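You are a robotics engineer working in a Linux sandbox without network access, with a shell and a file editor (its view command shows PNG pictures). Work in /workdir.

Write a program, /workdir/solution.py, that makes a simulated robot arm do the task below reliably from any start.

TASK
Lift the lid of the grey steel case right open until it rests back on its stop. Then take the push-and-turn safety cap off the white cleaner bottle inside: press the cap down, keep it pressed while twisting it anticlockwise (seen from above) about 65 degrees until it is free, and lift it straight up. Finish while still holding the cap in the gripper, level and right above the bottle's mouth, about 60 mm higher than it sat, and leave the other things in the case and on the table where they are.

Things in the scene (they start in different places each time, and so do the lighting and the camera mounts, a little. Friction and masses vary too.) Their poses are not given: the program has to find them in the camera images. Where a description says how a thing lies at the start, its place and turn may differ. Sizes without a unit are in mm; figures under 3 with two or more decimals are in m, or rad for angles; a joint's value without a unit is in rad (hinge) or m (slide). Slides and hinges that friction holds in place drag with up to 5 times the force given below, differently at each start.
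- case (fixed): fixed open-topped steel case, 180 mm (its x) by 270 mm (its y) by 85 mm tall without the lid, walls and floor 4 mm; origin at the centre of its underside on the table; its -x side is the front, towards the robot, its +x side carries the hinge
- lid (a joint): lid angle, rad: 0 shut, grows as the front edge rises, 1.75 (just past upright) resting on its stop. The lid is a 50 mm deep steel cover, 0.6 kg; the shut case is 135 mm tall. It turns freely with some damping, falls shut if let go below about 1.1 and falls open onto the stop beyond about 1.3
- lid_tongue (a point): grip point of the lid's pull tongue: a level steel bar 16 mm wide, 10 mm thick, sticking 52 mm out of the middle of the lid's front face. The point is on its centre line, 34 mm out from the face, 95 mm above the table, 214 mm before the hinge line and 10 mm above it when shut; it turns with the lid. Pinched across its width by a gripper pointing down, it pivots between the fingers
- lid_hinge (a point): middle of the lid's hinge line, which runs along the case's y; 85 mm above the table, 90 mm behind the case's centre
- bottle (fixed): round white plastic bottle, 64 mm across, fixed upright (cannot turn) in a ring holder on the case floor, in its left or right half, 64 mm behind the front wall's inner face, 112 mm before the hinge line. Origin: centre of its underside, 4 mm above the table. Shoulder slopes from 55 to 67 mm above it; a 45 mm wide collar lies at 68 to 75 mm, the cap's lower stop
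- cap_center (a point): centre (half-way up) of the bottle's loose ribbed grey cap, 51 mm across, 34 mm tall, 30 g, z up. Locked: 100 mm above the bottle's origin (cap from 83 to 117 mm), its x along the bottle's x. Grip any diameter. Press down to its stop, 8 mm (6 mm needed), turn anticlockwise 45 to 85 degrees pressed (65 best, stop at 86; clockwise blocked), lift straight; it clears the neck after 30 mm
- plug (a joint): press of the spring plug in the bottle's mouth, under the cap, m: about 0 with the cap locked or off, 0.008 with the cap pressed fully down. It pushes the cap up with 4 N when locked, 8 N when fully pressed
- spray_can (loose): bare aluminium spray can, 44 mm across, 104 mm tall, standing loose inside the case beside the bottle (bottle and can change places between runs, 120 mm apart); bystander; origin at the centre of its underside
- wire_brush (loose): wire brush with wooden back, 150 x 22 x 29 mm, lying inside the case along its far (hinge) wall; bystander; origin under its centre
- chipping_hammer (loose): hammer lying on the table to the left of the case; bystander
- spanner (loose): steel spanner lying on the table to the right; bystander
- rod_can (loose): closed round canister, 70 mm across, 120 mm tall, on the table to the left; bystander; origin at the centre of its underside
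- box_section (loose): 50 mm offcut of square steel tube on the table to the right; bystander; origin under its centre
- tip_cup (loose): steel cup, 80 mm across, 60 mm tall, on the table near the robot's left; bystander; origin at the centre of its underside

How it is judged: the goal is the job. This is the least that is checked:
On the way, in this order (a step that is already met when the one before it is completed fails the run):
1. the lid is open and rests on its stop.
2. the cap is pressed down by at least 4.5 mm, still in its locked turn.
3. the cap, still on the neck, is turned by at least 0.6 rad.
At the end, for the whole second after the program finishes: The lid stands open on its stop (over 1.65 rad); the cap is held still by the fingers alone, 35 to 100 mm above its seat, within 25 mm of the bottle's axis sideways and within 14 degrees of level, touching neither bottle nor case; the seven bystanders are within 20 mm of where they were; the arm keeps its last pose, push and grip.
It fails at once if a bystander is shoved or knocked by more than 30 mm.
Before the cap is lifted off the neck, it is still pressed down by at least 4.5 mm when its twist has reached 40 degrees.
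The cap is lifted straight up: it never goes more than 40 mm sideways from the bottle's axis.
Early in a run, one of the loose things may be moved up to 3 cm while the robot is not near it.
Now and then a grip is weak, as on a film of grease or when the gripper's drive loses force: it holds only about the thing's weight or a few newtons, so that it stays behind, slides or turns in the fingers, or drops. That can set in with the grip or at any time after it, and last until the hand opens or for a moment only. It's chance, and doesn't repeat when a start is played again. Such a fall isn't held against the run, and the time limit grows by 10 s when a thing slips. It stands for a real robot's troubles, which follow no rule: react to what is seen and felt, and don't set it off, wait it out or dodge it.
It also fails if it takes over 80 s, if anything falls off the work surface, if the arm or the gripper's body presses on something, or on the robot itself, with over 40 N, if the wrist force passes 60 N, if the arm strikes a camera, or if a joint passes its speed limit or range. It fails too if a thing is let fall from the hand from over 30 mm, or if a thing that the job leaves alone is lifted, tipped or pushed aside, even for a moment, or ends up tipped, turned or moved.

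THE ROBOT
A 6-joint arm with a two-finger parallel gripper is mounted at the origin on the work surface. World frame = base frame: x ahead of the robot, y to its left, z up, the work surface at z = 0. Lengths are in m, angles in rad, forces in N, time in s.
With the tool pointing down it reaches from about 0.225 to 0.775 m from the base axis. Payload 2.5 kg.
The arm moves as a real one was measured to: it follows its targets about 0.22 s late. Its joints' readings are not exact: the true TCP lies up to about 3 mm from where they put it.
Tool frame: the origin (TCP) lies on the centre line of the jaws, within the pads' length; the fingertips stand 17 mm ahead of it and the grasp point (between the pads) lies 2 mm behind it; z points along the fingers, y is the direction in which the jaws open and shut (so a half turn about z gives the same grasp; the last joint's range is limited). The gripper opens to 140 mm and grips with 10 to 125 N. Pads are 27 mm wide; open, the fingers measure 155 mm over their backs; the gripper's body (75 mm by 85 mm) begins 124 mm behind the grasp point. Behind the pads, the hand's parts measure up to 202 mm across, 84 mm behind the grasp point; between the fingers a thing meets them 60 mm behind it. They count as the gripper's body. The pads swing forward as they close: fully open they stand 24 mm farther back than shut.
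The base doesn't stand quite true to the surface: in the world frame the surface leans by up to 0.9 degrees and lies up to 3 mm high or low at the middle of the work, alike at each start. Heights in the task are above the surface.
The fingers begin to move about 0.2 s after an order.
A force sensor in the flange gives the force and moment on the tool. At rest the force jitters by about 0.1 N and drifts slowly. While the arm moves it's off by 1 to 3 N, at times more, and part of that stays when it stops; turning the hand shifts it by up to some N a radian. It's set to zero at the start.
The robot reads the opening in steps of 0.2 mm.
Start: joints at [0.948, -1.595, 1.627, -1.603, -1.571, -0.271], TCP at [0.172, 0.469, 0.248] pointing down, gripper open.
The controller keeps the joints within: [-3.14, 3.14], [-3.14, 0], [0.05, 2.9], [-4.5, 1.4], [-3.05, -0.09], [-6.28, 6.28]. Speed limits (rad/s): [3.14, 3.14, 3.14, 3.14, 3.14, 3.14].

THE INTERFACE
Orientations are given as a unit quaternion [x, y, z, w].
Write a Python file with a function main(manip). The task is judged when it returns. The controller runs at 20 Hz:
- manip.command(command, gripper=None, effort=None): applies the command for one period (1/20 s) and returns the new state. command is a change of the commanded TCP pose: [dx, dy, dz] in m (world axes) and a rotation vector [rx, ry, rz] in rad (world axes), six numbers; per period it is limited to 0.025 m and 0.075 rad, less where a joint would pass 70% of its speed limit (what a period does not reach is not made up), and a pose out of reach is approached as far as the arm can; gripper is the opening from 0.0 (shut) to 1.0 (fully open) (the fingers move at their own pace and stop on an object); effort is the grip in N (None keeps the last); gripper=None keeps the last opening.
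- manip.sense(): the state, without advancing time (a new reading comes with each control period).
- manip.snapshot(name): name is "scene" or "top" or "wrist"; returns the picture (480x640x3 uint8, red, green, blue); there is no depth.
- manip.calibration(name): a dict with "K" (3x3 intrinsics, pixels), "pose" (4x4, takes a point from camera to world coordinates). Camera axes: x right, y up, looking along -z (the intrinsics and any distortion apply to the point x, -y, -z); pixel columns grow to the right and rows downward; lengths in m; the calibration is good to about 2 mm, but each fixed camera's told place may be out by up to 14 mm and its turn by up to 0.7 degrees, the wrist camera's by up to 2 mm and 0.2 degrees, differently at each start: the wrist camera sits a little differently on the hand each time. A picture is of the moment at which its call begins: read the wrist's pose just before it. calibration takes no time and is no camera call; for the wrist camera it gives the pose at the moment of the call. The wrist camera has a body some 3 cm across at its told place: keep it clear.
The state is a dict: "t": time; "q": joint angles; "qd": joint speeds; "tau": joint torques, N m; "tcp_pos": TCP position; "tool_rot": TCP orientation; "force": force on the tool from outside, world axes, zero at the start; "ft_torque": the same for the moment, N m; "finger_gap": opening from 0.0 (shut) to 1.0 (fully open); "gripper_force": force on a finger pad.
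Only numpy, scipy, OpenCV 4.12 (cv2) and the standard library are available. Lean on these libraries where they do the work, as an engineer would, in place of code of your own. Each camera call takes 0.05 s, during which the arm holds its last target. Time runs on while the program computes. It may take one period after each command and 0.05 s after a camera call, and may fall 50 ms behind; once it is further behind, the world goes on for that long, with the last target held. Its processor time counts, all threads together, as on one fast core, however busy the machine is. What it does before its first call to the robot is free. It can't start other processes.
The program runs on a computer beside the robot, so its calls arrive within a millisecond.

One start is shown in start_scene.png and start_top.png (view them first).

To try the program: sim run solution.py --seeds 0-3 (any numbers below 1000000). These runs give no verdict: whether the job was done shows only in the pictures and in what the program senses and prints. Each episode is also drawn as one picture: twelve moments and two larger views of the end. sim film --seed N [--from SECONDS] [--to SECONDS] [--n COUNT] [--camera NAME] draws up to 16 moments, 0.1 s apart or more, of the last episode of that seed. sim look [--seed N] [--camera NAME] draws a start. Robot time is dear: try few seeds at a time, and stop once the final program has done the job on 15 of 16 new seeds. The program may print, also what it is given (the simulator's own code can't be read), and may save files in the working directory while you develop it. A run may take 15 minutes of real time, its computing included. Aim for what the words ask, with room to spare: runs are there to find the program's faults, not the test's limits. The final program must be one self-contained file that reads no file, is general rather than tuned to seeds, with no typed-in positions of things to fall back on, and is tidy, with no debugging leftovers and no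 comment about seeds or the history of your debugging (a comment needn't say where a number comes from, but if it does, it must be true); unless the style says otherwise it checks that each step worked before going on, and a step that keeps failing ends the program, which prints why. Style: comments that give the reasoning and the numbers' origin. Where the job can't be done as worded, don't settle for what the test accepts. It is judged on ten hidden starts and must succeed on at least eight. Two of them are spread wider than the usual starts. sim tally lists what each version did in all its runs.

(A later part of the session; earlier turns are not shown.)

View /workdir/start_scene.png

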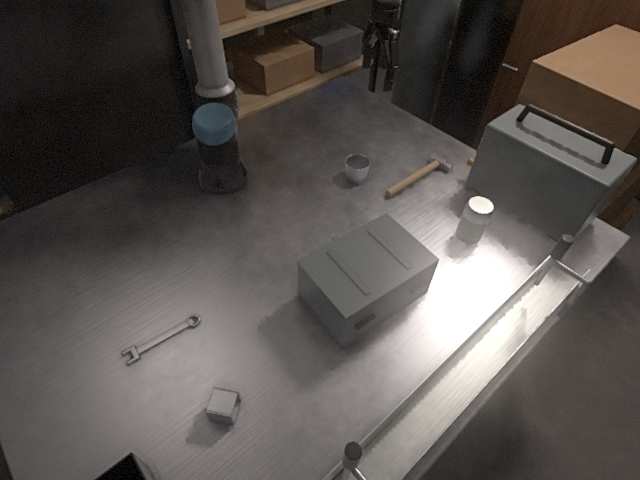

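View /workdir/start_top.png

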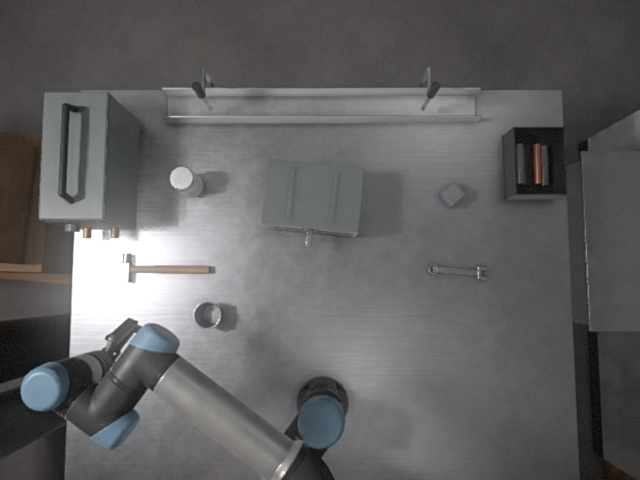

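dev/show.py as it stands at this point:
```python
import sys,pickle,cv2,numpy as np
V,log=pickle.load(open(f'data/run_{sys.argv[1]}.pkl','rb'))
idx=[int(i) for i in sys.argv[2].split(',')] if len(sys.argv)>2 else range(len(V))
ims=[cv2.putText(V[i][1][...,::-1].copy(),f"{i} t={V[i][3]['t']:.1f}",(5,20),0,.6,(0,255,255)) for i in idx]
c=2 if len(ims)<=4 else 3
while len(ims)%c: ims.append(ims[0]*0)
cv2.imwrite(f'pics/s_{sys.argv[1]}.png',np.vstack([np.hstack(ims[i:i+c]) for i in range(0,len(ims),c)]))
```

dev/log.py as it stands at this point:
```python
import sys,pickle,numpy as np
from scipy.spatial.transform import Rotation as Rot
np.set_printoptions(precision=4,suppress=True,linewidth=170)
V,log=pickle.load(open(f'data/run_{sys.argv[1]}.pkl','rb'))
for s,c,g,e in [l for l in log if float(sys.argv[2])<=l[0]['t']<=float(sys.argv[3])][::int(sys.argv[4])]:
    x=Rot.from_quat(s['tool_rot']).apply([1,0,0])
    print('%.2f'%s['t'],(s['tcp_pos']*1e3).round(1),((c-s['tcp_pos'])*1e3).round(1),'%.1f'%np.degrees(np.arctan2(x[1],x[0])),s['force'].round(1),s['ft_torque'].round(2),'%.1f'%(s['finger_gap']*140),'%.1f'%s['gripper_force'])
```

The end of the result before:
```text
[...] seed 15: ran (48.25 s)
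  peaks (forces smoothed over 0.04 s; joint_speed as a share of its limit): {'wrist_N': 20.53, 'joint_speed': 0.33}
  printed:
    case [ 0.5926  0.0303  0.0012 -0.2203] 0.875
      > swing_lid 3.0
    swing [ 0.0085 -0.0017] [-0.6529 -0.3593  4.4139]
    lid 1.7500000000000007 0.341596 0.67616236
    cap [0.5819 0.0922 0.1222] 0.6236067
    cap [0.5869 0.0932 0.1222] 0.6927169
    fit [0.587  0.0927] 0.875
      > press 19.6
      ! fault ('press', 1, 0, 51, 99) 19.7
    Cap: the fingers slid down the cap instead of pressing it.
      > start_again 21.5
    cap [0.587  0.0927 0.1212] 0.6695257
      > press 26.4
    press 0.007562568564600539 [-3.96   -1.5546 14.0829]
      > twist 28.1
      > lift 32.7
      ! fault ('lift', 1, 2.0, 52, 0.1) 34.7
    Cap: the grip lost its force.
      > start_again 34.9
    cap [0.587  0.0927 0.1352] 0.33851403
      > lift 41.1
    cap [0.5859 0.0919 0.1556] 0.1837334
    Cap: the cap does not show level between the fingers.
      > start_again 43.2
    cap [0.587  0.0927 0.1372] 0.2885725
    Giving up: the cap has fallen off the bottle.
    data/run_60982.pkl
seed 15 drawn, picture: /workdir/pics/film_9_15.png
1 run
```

```bash
cd /workdir; python3 dev/show.py 60982 2,3,4,5,6,7; python3 dev/log.py 60982 26.4 48 3; python3 dev/log.py 99352 30.9 32 1;python3 dev/show.py 99352 1,2,3,4,5,6
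```

View /workdir/pics/s_60982.png

View /workdir/pics/s_99352.png

```text
26.40 [586.4  91.8 102.2] [-0.   0.3 -0. ] -45.1 [-2.6 -7.8  3. ] [-1.02  0.95 -0.15] 47.9 59.5
26.55 [586.3  91.8 102.3] [-0.   0.3 -0.6] -45.1 [-1.6 -7.3  3.3] [-0.79  0.74 -0.15] 47.9 59.5
26.70 [586.3  91.7 102.1] [-0.1  0.3 -1.7] -45.1 [-2.2 -7.   5.7] [-0.64  0.98 -0.16] 47.9 59.7
26.85 [586.3  91.7 101.2] [-0.1  0.3 -2. ] -45.1 [-1.2 -6.5  6.1] [-0.6   0.91 -0.15] 47.9 59.8
27.00 [586.3  91.7 100.1] [-0.1  0.3 -2.1] -45.1 [-1.6 -6.5  6.6] [-0.58  0.9  -0.14] 47.9 59.8
27.15 [586.3  91.7  99. ] [-0.2  0.3 -2.1] -45.1 [-2.1 -6.9  7.4] [-0.59  0.91 -0.16] 47.9 59.8
27.30 [586.3  91.7  97.9] [-0.2  0.3 -2.2] -45.1 [-2.4 -6.9  7.9] [-0.58  0.89 -0.14] 47.9 59.9
27.45 [586.3  91.7  96.8] [-0.3  0.3 -1.9] -45.1 [-2.3 -6.5  8.7] [-0.6   0.85 -0.15] 47.9 59.9
27.60 [586.3  91.7  95.9] [-0.3  0.3 -1.4] -45.1 [-1.9 -6.7  8.7] [-0.61  0.78 -0.13] 47.9 59.9
27.75 [586.3  91.7  95.4] [-0.3  0.3 -1.2] -45.1 [-1.8 -6.3  9.2] [-0.61  0.74 -0.13] 47.9 59.9
27.90 [586.3  91.7  95. ] [-0.4  0.3 -1.2] -45.1 [-1.9 -6.6  9.2] [-0.61  0.68 -0.14] 47.9 60.0
28.05 [586.3  91.7  94.7] [-0.4  0.3 -1.2] -45.1 [-2.5 -6.5 12.1] [-0.61  0.98 -0.14] 47.9 60.1
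28.20 [586.3  91.7  94.7] [-0.5  0.3 -1.3] -45.1 [-3.8 -6.6 15.3] [-0.63  1.48 -0.15] 47.9 60.5
28.35 [586.3  91.7  94.7] [-0.7  0.3 -1.3] -44.6 [-3.5 -6.2 16.9] [-0.53  1.6  -0.2 ] 47.9 60.6
28.50 [586.2  91.7  94.7] [-0.8  0.3 -1.3] -41.9 [-3.2 -6.2 17.1] [-0.47  1.51 -0.2 ] 47.9 60.7
28.65 [586.1  91.7  94.7] [-0.8  0.3 -1.3] -38.0 [-3.  -5.3 16.5] [-0.41  1.15 -0.19] 47.9 60.6
28.80 [586.   91.8  94.7] [-0.8  0.2 -1.3] -33.7 [-1.2 -5.  15. ] [-0.23  0.82 -0.16] 47.9 60.6
28.95 [586.   91.9  94.7] [-0.8  0.1 -1.3] -29.3 [-0.2 -4.3 15.1] [ 0.02  0.53 -0.17] 47.9 60.5
29.10 [586.   91.9  94.7] [-0.8  0.1 -1.4] -24.8 [-1.5 -4.4 16.5] [-0.05  0.82 -0.17] 47.9 60.6
29.25 [585.9  91.8  94.7] [-0.8  0.2 -1.4] -20.4 [-2.1 -4.6 17. ] [-0.23  1.11 -0.17] 47.9 60.7
29.40 [585.9  91.8  94.7] [-0.8  0.2 -1.3] -15.9 [-1.8 -4.5 16.9] [-0.29  1.02 -0.17] 47.9 60.7
29.55 [585.9  91.8  94.7] [-0.8  0.2 -1.3] -11.5 [-0.9 -4.1 15.9] [-0.22  0.79 -0.15] 47.9 60.7
29.70 [585.9  91.9  94.7] [-0.8  0.1 -1.4] -7.0 [ 0.4 -3.6 15.2] [-0.02  0.53 -0.16] 47.9 60.6
29.85 [585.9  91.9  94.7] [-0.8  0.1 -1.4] -2.5 [-0.3 -3.  16.3] [-0.07  0.68 -0.14] 47.9 60.6
30.00 [585.9  91.8  94.7] [-0.8  0.2 -1.4] 1.9 [-1.1 -3.  17.3] [-0.24  0.97 -0.14] 47.9 60.7
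30.15 [585.8  91.8  94.7] [-0.8  0.2 -1.3] 6.4 [-0.8 -2.9 16.8] [-0.34  0.97 -0.12] 47.9 60.7
30.30 [585.9  91.8  94.7] [-0.8  0.2 -1.3] 10.8 [-0.1 -2.3 16.6] [-0.27  0.78 -0.12] 47.9 60.7
30.45 [585.9  91.9  94.8] [-0.8  0.2 -1.4] 15.3 [ 0.1 -2.1 14.8] [-0.13  0.52 -0.1 ] 47.9 60.6
30.60 [585.9  91.9  94.8] [-0.8  0.2 -1.4] 19.7 [-0.4 -2.3 16.4] [-0.14  0.67 -0.12] 47.9 60.6
30.75 [585.9  91.9  94.7] [-0.8  0.2 -1.4] 24.2 [-1.2 -2.4 16.8] [-0.33  0.98 -0.12] 47.9 60.7
30.90 [585.8  91.9  94.7] [-0.8  0.3 -1.4] 28.6 [-1.5 -2.5 17.8] [-0.44  0.99 -0.11] 47.9 60.7
31.05 [585.9  91.9  94.7] [-0.8  0.3 -1.3] 33.1 [-1.1 -0.9 16.8] [-0.41  0.81 -0.08] 47.9 60.7
31.20 [585.7  91.8  94.7] [-0.6  0.5 -1.3] 37.5 [-4.1 -3.4 17.9] [-1.02  1.83 -0.18] 47.9 60.8
31.35 [585.3  91.2  94.7] [-0.6  1.1 -1.1] 42.0 [-6.  -8.7 17.7] [-3.08  2.36 -0.58] 47.9 60.9
31.50 [585.5  91.1  94.7] [-1.1  1.1 -1.1] 46.2 [-0.4 -6.6 13.4] [-2.04  0.53 -2.36] 47.9 62.1
31.65 [585.5  91.1  94.7] [-1.1  1.  -1.3] 47.4 [ 2.  -5.6 10.7] [-1.7  -0.3  -2.42] 47.9 62.3
31.80 [585.5  91.2  94.6] [-1.1  1.  -1.5] 45.2 [ 2.5 -5.5 11.6] [-1.93 -0.55 -0.68] 47.9 61.6
31.95 [585.4  91.4  94.6] [-1.1  0.8 -1.6] 41.4 [ 1.4 -3.9 14.4] [-1.15 -0.06 -0.03] 47.9 61.6
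32.10 [585.5  91.9  94.6] [-1.1  0.3 -1.6] 37.3 [ 1.7 -1.  16.2] [-0.31 -0.08 -0.01] 47.9 61.8
32.25 [585.5  92.1  94.6] [-1.2  0.3 -1.6] 33.0 [ 2.  -1.6 16.2] [-0.21 -0.13 -0.  ] 47.9 61.8
32.40 [585.6  92.1  94.6] [-1.2  0.3 -1.6] 28.7 [ 2.2 -1.4 16.4] [-0.2  -0.15 -0.02] 47.9 61.8
32.55 [585.6  92.2  94.6] [-1.2  0.3 -1.6] 24.8 [ 2.  -1.6 16.6] [-0.23 -0.15 -0.02] 47.9 61.8
32.70 [585.6  92.3  94.6] [-1.2  0.3 -1.6] 23.1 [ 1.9 -2.1 16.6] [-0.3  -0.17 -0.02] 47.9 61.8
32.85 [585.6  92.3  94.6] [-1.2  0.3 -0.1] 22.6 [ 2.7 -2.2 15. ] [-0.4  -0.4  -0.01] 47.9 61.7
33.00 [585.1  92.5  95. ] [-0.7  0.2  1.7] 22.5 [ 3.2 -1.8  7.5] [-0.21 -0.5  -0.06] 47.9 61.1
33.15 [585.1  92.5  96.7] [-0.6  0.3  2.3] 22.4 [ 3.1 -1.9  7.3] [-0.28 -0.56 -0.05] 47.9 61.0
33.30 [585.1  92.5  98.7] [-0.6  0.3  2.5] 22.4 [ 2.9 -2.6  5.9] [-0.33 -0.49 -0.05] 47.9 60.9
33.45 [585.   92.6 100.8] [-0.5  0.3  2.6] 22.4 [ 3.  -2.3  4.4] [-0.38 -0.52 -0.06] 47.9 60.8
33.60 [585.   92.6 102.9] [-0.4  0.3  2.8] 22.4 [ 2.8 -3.3  3.6] [-0.39 -0.55 -0.07] 47.9 60.7
33.75 [584.8  92.5 104.8] [-0.2  0.3  3.1] 22.4 [ 2.7 -4.4 -1.1] [-0.72 -0.63 -0.06] 47.9 60.3
33.90 [584.8  92.5 107. ] [-0.2  0.3  3.2] 22.4 [ 3.  -4.5 -1.1] [-0.68 -0.57 -0.06] 47.9 60.3
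34.05 [584.8  92.5 109.3] [-0.1  0.3  5.6] 22.4 [ 2.8 -4.2 -0.7] [-0.63 -0.55 -0.08] 47.9 60.3
34.20 [584.7  92.6 113.2] [-0.1  0.3  7.7] 22.4 [ 2.6 -3.3 -0.4] [-0.45 -0.39 -0.06] 47.9 60.3
34.35 [584.6  92.8 118.5] [0.  0.  8.4] 22.4 [ 1.6 -1.4  0. ] [ 0.04  0.03 -0.05] 47.9 60.4
34.50 [584.6  92.9 124.3] [-0.   0.1  8.6] 22.4 [ 0.8 -1.5 -0.1] [ 0.04  0.02 -0.06] 47.9 60.4
34.65 [584.6  92.9 130.3] [-0.   0.1  8.7] 22.4 [ 0.7 -1.5 -0.2] [ 0.03  0.04 -0.06] 47.9 60.4
34.80 [584.6  93.  136.3] [-0.   0.1  8.7] 22.4 [ 1.9 -2.  -0.4] [ 0.03  0.05 -0.08] 47.9 60.4
34.95 [584.7  93.1 142.3] [-0.   0.1  8.7] 22.4 [ 1.2 -1.6  0.7] [ 0.05  0.01 -0.06] 51.8 0.0
35.10 [584.8  93.1 147.4] [-0.1  0.1 -0.2] 22.4 [ 1.4 -1.6  0.5] [ 0.05  0.02 -0.05] 42.0 0.0
35.25 [585.6  92.  148.3] [-1.   1.3 -2.3] 22.4 [  6.3 -17.3  15.1] [-4.75 -1.74 -0.04] 5.0 9.3
35.40 [585.7  92.4 148. ] [-1.1  0.9 -2. ] 22.4 [ 0.6 -3.3  7.8] [-0.87 -0.   -0.04] 10.4 3.3
35.55 [584.6  93.3 146.1] [ 0.   0.  -0.2] 22.4 [ 1.8 -1.4  0.9] [ 0.07  0.03 -0.07] 47.9 0.0
35.70 [584.6  93.3 146. ] [0. 0. 0.] 22.4 [ 1.9 -1.7  1. ] [ 0.07  0.02 -0.07] 76.9 0.0
35.85 [584.6  93.3 146. ] [ 0.1 -0.   0.7] 22.2 [ 1.8 -1.5  0.9] [ 0.07  0.02 -0.07] 77.0 0.0
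36.00 [584.7  93.3 146.5] [ 0.2 -0.   1.6] 20.6 [ 1.3 -1.7  0.7] [ 0.05  0.03 -0.06] 77.0 0.0
36.15 [584.8  93.2 147.6] [ 0.3 -0.1  2.4] 17.1 [ 1.1 -2.   0.3] [ 0.06  0.01 -0.06] 77.0 0.0
36.30 [585.   93.2 149.2] [ 0.3 -0.1  3. ] 11.9 [ 1.1 -2.8  0.7] [ 0.08  0.02 -0.08] 77.0 0.0
36.45 [585.2  93.1 151.3] [ 0.4 -0.1  3.5] 5.2 [ 1.4 -3.2 -0.1] [ 0.07  0.03 -0.08] 77.0 0.0
36.60 [585.5  93.1 153.7] [ 0.4 -0.1  3.7] -2.4 [ 1.5 -3.4  0.1] [ 0.09  0.02 -0.1 ] 77.0 0.0
36.75 [585.8  93.  156.3] [ 0.4 -0.1  3.7] -10.6 [ 1.  -3.4 -0. ] [ 0.08  0.02 -0.1 ] 77.0 0.0
36.90 [586.1  92.9 158.9] [ 0.4 -0.1  3.6] -18.8 [ 1.2 -4.  -0.2] [ 0.09  0.02 -0.11] 77.0 0.0
37.05 [586.4  92.8 161.3] [ 0.4 -0.1  3.2] -26.5 [ 1.3 -4.3  0.2] [ 0.12  0.02 -0.13] 77.0 0.0
37.20 [586.6  92.8 163.5] [ 0.3 -0.1  2.5] -33.4 [ 0.7 -3.9 -0.1] [ 0.11  0.01 -0.14] 77.0 0.0
37.35 [586.8  92.7 165.3] [ 0.2 -0.1  1.7] -39.0 [ 0.8 -4.7  0.3] [ 0.11  0.01 -0.13] 77.0 0.0
37.50 [587.   92.7 166.4] [ 0.1 -0.   0.7] -42.7 [ 0.8 -4.8  0.7] [ 0.12  0.   -0.14] 77.0 0.0
37.65 [587.   92.7 167. ] [-0.  -0.   0.2] -44.4 [ 0.8 -5.1  0.6] [ 0.12 -0.   -0.15] 77.0 0.0
37.80 [587.   92.7 167.1] [ 0.  -0.   0.1] -44.9 [ 0.3 -5.2  0.2] [ 0.12 -0.   -0.16] 77.0 0.0
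37.95 [587.   92.7 167.2] [-0.  0.  0.] -45.1 [ 0.7 -5.3  0.6] [ 0.12 -0.   -0.15] 77.0 0.0
38.15 [587.   92.7 167.2] [ 0.   0.  -0.6] -45.1 [ 0.9 -5.6  0.5] [ 0.13  0.   -0.16] 77.0 0.0
38.30 [587.1  92.7 166.4] [-0.1  0.  -7.2] -45.1 [ 0.5 -5.3  0.8] [ 0.12  0.   -0.15] 77.0 0.0
38.45 [587.1  92.7 161.2] [ -0.1   0.  -14.8] -45.1 [ 0.2 -5.1  1.1] [ 0.11 -0.02 -0.13] 77.0 0.0
38.60 [587.2  92.7 151. ] [ -0.1   0.  -18.7] -45.1 [ 0.4 -4.3  1. ] [ 0.11 -0.03 -0.13] 77.0 0.0
38.75 [587.2  92.7 138.2] [ -0.1   0.  -17.3] -45.1 [ 0.9 -4.9  0.8] [ 0.11 -0.02 -0.12] 77.0 0.0
38.90 [587.1  92.7 126.4] [ -0.1   0.  -10.3] -45.1 [ 0.6 -4.6  0.5] [ 0.13 -0.01 -0.14] 77.0 0.0
39.05 [587.   92.7 119.5] [-0.   0.  -3.3] -45.1 [ 1.3 -5.   0.5] [ 0.12  0.01 -0.15] 77.0 0.0
39.20 [587.   92.7 117.1] [ 0.   0.  -0.9] -45.1 [ 0.8 -4.4  1.3] [ 0.1  -0.02 -0.13] 77.0 0.0
39.35 [587.   92.7 116.4] [ 0.  -0.  -0.2] -45.1 [ 0.5 -4.7  0.8] [ 0.11 -0.03 -0.13] 77.0 0.0
39.50 [587.   92.7 116.2] [ 0.   0.  -0.1] -45.1 [ 0.6 -4.9  1. ] [ 0.11 -0.03 -0.13] 77.0 0.0
39.65 [587.   92.7 116.2] [ 0. -0. -0.] -45.1 [ 0.5 -4.7  1.1] [ 0.11 -0.03 -0.13] 77.0 0.0
39.80 [587.   92.7 116.2] [ 0. -0.  0.] -45.1 [ 0.5 -4.6  1.1] [ 0.11 -0.03 -0.14] 77.0 0.0
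39.95 [587.   92.7 116.2] [ 0. -0.  0.] -45.1 [ 0.4 -5.   1.2] [ 0.11 -0.03 -0.13] 75.0 0.0
40.10 [587.   92.7 116.2] [ 0. -0.  0.] -45.1 [ 0.4 -4.7  1.1] [ 0.11 -0.03 -0.14] 69.1 0.0
40.25 [587.   92.7 116.2] [ 0. -0.  0.] -45.1 [ 0.4 -4.7  1.3] [ 0.1  -0.02 -0.14] 63.1 0.0
40.40 [587.   92.7 116.2] [-0.  0. -0.] -45.1 [ 0.6 -4.9  1.4] [ 0.11 -0.03 -0.13] 57.0 0.0
40.55 [586.7  92.3 116.2] [0.3 0.4 0. ] -45.1 [-4.3 -8.6  4.8] [-1.07  1.67 -0.15] 51.1 2.9
40.70 [586.5  91.9 116.4] [ 0.1  0.6 -0.3] -45.1 [ -7.2 -10.4   9.3] [-1.75  2.83 -0.14] 47.1 55.5
40.85 [586.4  91.8 116.5] [-0.2  0.4 -0.3] -45.1 [-5.4 -9.6  9.1] [-1.43  2.24 -0.14] 47.0 58.7
41.00 [586.3  91.8 116.5] [-0.3  0.2 -0.4] -45.1 [-3.5 -8.   7.9] [-1.    1.55 -0.15] 47.0 58.7
41.15 [586.2  91.7 116.6] [-0.3  0.2 -0.4] -45.1 [-2.  -7.3  7.3] [-0.65  1.09 -0.14] 47.0 58.8
41.30 [586.   91.7 116.8] [-0.1  0.2  1.7] -45.1 [-0.7 -6.6  3.8] [-0.43  0.63 -0.14] 47.0 59.0
41.45 [585.8  91.8 117.7] [0.1 0.1 3. ] -45.1 [ 0.3 -5.5  0.3] [-0.17  0.17 -0.14] 46.8 59.3
41.60 [585.8  91.9 119.7] [0.1 0.  3.2] -45.1 [ 0.4 -4.5  0.8] [ 0.06  0.12 -0.13] 46.8 59.3
41.75 [585.8  91.9 121.9] [0.1 0.  3.3] -45.1 [-0.2 -4.8 -0.2] [ 0.04  0.25 -0.13] 46.8 59.4
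41.90 [585.6  92.  124.3] [ 0.3 -0.1  6.9] -45.1 [-1.1 -4.  -0.7] [ 0.4   0.58 -0.13] 46.8 59.5
42.05 [585.6  92.1 128.9] [ 0.3 -0.2  8.3] -45.1 [-2.  -3.5 -1.1] [ 0.52  0.65 -0.14] 46.8 59.5
42.20 [585.7  92.2 134.5] [ 0.2 -0.3  8.7] -45.1 [-0.6 -3.5 -0.5] [ 0.74  0.46 -0.14] 46.8 59.5
42.35 [585.9  91.9 140.5] [-0.  -0.   8.6] -45.1 [ 0.3 -4.9 -0. ] [ 0.11 -0.01 -0.14] 46.8 59.5
42.50 [585.9  91.9 146.5] [-0.   0.   8.7] -45.1 [ 0.2 -4.8 -0.6] [ 0.1   0.01 -0.12] 46.8 59.5
42.65 [585.9  91.9 152.5] [-0.   0.   8.7] -45.1 [ 0.1 -4.6  0.4] [ 0.11 -0.02 -0.12] 46.8 59.5
42.80 [585.9  91.9 158.5] [-0.   0.   6.7] -45.1 [ 0.4 -4.3 -0. ] [ 0.11 -0.02 -0.14] 46.8 59.5
42.95 [585.9  91.9 163. ] [-0.1  0.   2.2] -45.1 [ 0.7 -4.7 -0.1] [ 0.11  0.   -0.13] 46.8 59.6
43.10 [585.9  91.9 164.6] [-0.  -0.   0.6] -45.1 [ 0.6 -4.7 -0.4] [ 0.11  0.   -0.13] 46.8 59.6
43.25 [585.9  91.9 165. ] [-0.   0.   0.2] -45.1 [ 0.7 -4.6  0. ] [ 0.11  0.01 -0.13] 46.8 59.6
43.45 [585.9  91.9 165.1] [ 0.  -0.  -2.4] -45.1 [ 0.9 -4.8  0. ] [ 0.12  0.   -0.14] 46.8 59.6
43.60 [585.9  91.9 163.4] [-0.   0.  -4.5] -45.1 [ 0.6 -4.7  0.5] [ 0.11 -0.01 -0.12] 46.8 59.6
43.75 [585.9  91.9 160.3] [ 0.  -0.  -5.1] -45.1 [ 0.5 -5.2  0.6] [ 0.12 -0.02 -0.15] 46.8 59.6
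43.90 [585.9  91.9 156.7] [ 0.  -0.  -5.3] -45.1 [ 0.7 -4.6 -0. ] [ 0.12  0.01 -0.13] 46.8 59.6
44.05 [585.9  91.9 153. ] [ 0.  -0.  -5.4] -45.1 [ 0.9 -4.7 -0.1] [ 0.11  0.   -0.12] 46.8 59.6
44.20 [585.9  91.9 149.3] [ 0.  -0.  -5.4] -45.1 [ 0.6 -4.5  0.7] [ 0.11 -0.02 -0.13] 46.8 59.6
44.35 [585.9  91.9 145.5] [ 0.  -0.  -5.4] -45.1 [ 0.3 -4.5  0.7] [ 0.11 -0.02 -0.14] 46.8 59.6
44.50 [585.9  91.9 141.8] [ 0.  -0.  -5.4] -45.1 [ 0.4 -4.7  0.6] [ 0.11 -0.02 -0.14] 46.8 59.6
44.65 [585.9  91.9 138. ] [ 0.  -0.  -5.4] -45.1 [ 0.9 -4.8  0.2] [ 0.13 -0.   -0.15] 46.8 59.6
44.80 [585.8  92.2 134.4] [ 0.1 -0.3 -5.5] -45.1 [-0.6 -2.9  0.8] [ 0.72  0.43 -0.12] 46.8 59.5
44.95 [585.7  92.1 130.5] [ 0.2 -0.3 -5.3] -45.1 [-1.1 -4.1  0.4] [ 0.58  0.66 -0.13] 46.8 59.6
45.10 [585.6  92.  126.7] [ 0.2 -0.2 -5.3] -45.1 [-1.1 -4.2  0.9] [ 0.4   0.67 -0.14] 46.8 59.6
45.25 [585.7  92.  122.9] [ 0.2 -0.1 -5.3] -45.1 [-0.4 -4.6  0.2] [ 0.09  0.31 -0.14] 46.8 59.5
45.40 [585.8  91.9 119.3] [ 0.1  0.  -2.9] -45.1 [-0.2 -5.7  0.9] [ 0.04  0.06 -0.14] 46.8 59.6
45.55 [585.8  91.8 117.3] [ 0.1  0.  -0.8] -45.1 [ 0.4 -4.8  1.2] [ 0.11 -0.03 -0.13] 56.7 0.0
45.70 [585.9  91.9 116.7] [ 0.  -0.  -0.2] -45.1 [ 0.7 -4.8  1.1] [ 0.11 -0.01 -0.14] 77.0 0.0
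45.85 [585.9  91.9 116.5] [0.  0.  1.7] -45.1 [ 0.5 -4.7  1.1] [ 0.11 -0.02 -0.14] 77.0 0.0
46.00 [585.8  92.  118.7] [ 0.6  0.3 18.9] -45.1 [ 0.9 -4.7 -0.5] [ 0.12 -0.   -0.14] 77.0 0.0
46.15 [586.2  92.1 131.7] [ 0.7  0.4 29. ] -45.1 [ 0.5 -5.3 -0.6] [ 0.13  0.02 -0.14] 77.0 0.0
46.30 [587.   92.4 150.9] [ 0.   0.3 16.3] -45.1 [ 0.5 -4.1  0.2] [ 0.11  0.01 -0.13] 77.0 0.0
46.45 [587.2  92.6 162.2] [-0.2  0.1  5. ] -45.1 [ 0.4 -4.4  0.7] [ 0.11 -0.01 -0.13] 77.0 0.0
46.60 [587.1  92.6 165.8] [-0.1  0.   1.3] -45.1 [ 0.2 -5.1  0.2] [ 0.13 -0.   -0.15] 77.0 0.0
46.75 [587.   92.7 166.8] [-0.   0.   0.4] -45.1 [ 0.3 -4.7  0. ] [ 0.12  0.   -0.14] 77.0 0.0
46.90 [587.   92.7 167.1] [-0.  -0.   0.1] -45.1 [ 0.2 -4.8 -0.2] [ 0.12  0.01 -0.15] 77.0 0.0
30.90 [596.8  75.7  96.7] [-0.9  0.1 -1.5] -17.1 [-1.2  1.5 15.2] [-0.01  0.33 -0.04] 47.9 60.1
30.95 [596.8  75.7  96.7] [-0.9  0.1 -1.5] -15.8 [-0.7  1.9 15.3] [ 0.    0.33 -0.04] 47.9 60.2
31.00 [596.8  75.7  96.7] [-0.9  0.1 -1.5] -14.4 [-0.9  1.9 15.6] [-0.    0.34 -0.04] 47.9 60.2
31.05 [596.8  75.7  96.7] [-0.9  0.1 -1.5] -13.0 [-1.5  1.4 15.8] [-0.01  0.34 -0.04] 47.9 60.2
31.10 [596.8  75.7  96.7] [-0.9  0.1 -1.5] -11.6 [-1.2  1.4 15.3] [-0.01  0.33 -0.03] 47.9 60.2
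31.15 [596.8  75.7  96.7] [-0.9  0.1 -1.5] -10.1 [-1.7  1.  15.6] [-0.    0.34 -0.03] 47.9 60.2
31.20 [596.8  75.7  96.7] [-0.9  0.1 -1.5] -8.7 [-1.1  2.1 15.4] [-0.02  0.34 -0.04] 47.9 60.2
31.25 [596.8  75.7  96.7] [-0.9  0.1 -1.5] -7.2 [-0.7  1.9 15.1] [-0.02  0.33 -0.05] 47.9 60.2
31.30 [596.8  75.7  96.7] [-0.9  0.1 -1.5] -5.7 [-1.3  1.9 15.1] [-0.02  0.33 -0.04] 47.9 60.2
31.35 [596.8  75.7  96.7] [-1.   0.1 -1.5] -4.3 [-1.6  1.3 14.9] [-0.03  0.34 -0.05] 47.9 60.2
31.40 [596.8  75.7  96.7] [-1.   0.1 -1.5] -2.8 [-1.2  1.7 15.7] [-0.02  0.33 -0.04] 47.9 60.2
31.45 [596.8  75.7  96.7] [-1.   0.1 -1.5] -1.3 [-1.   1.1 16.5] [-0.02  0.34 -0.04] 47.9 60.2
31.50 [596.3  75.8  96.1] [-0.5  0.  -0.9] 0.2 [-0.8  0.8  0.2] [-0.    0.02 -0.01] 51.8 0.0
31.55 [595.9  75.8  95.4] [ 0.2 -0.   0.2] 1.6 [-0.9  1.4  0.1] [-0.   -0.    0.01] 51.9 0.0
31.60 [595.9  75.8  95.2] [ 0.5 -0.   0.8] 2.8 [-0.6  1.1  0.2] [-0.01  0.    0.01] 51.9 0.0
31.65 [595.9  75.8  95.3] [ 0.4 -0.   0.8] 3.0 [-0.6  1.3  0.6] [-0.01  0.    0.01] 51.9 0.0
31.70 [596.   75.8  95.5] [ 0.3 -0.   0.6] 2.6 [-0.1  1.1  0.7] [-0.  0.  0.] 51.9 0.0
31.75 [596.1  75.8  95.6] [ 0.2 -0.   0.4] 2.0 [-0.1  1.   0.2] [-0.01 -0.01  0.  ] 51.9 0.0
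31.80 [596.3  75.7  96. ] [0.  0.  0.1] 1.4 [-1.3  1.5  5.6] [-0.01  0.37  0.  ] 48.0 60.0
31.85 [596.2  75.7  95.8] [0.2 0.  0.3] 1.0 [-0.4  1.1 -0.3] [0.01 0.01 0.  ] 58.0 0.0
31.90 [596.3  75.8  95.9] [ 0.1 -0.   0.2] 0.8 [-0.3  0.7 -0. ] [-0.01  0.01 -0.01] 70.4 0.0
31.95 [596.3  75.7  96. ] [0.  0.  0.1] 0.6 [-0.1  1.1 -0.2] [-0.01 -0.01 -0.  ] 76.7 0.0
32.00 [596.3  75.8  96. ] [ 0.  -0.   0.1] 0.4 [-0.4  1.3 -0.5] [-0.01 -0.   -0.  ] 77.0 0.0
```

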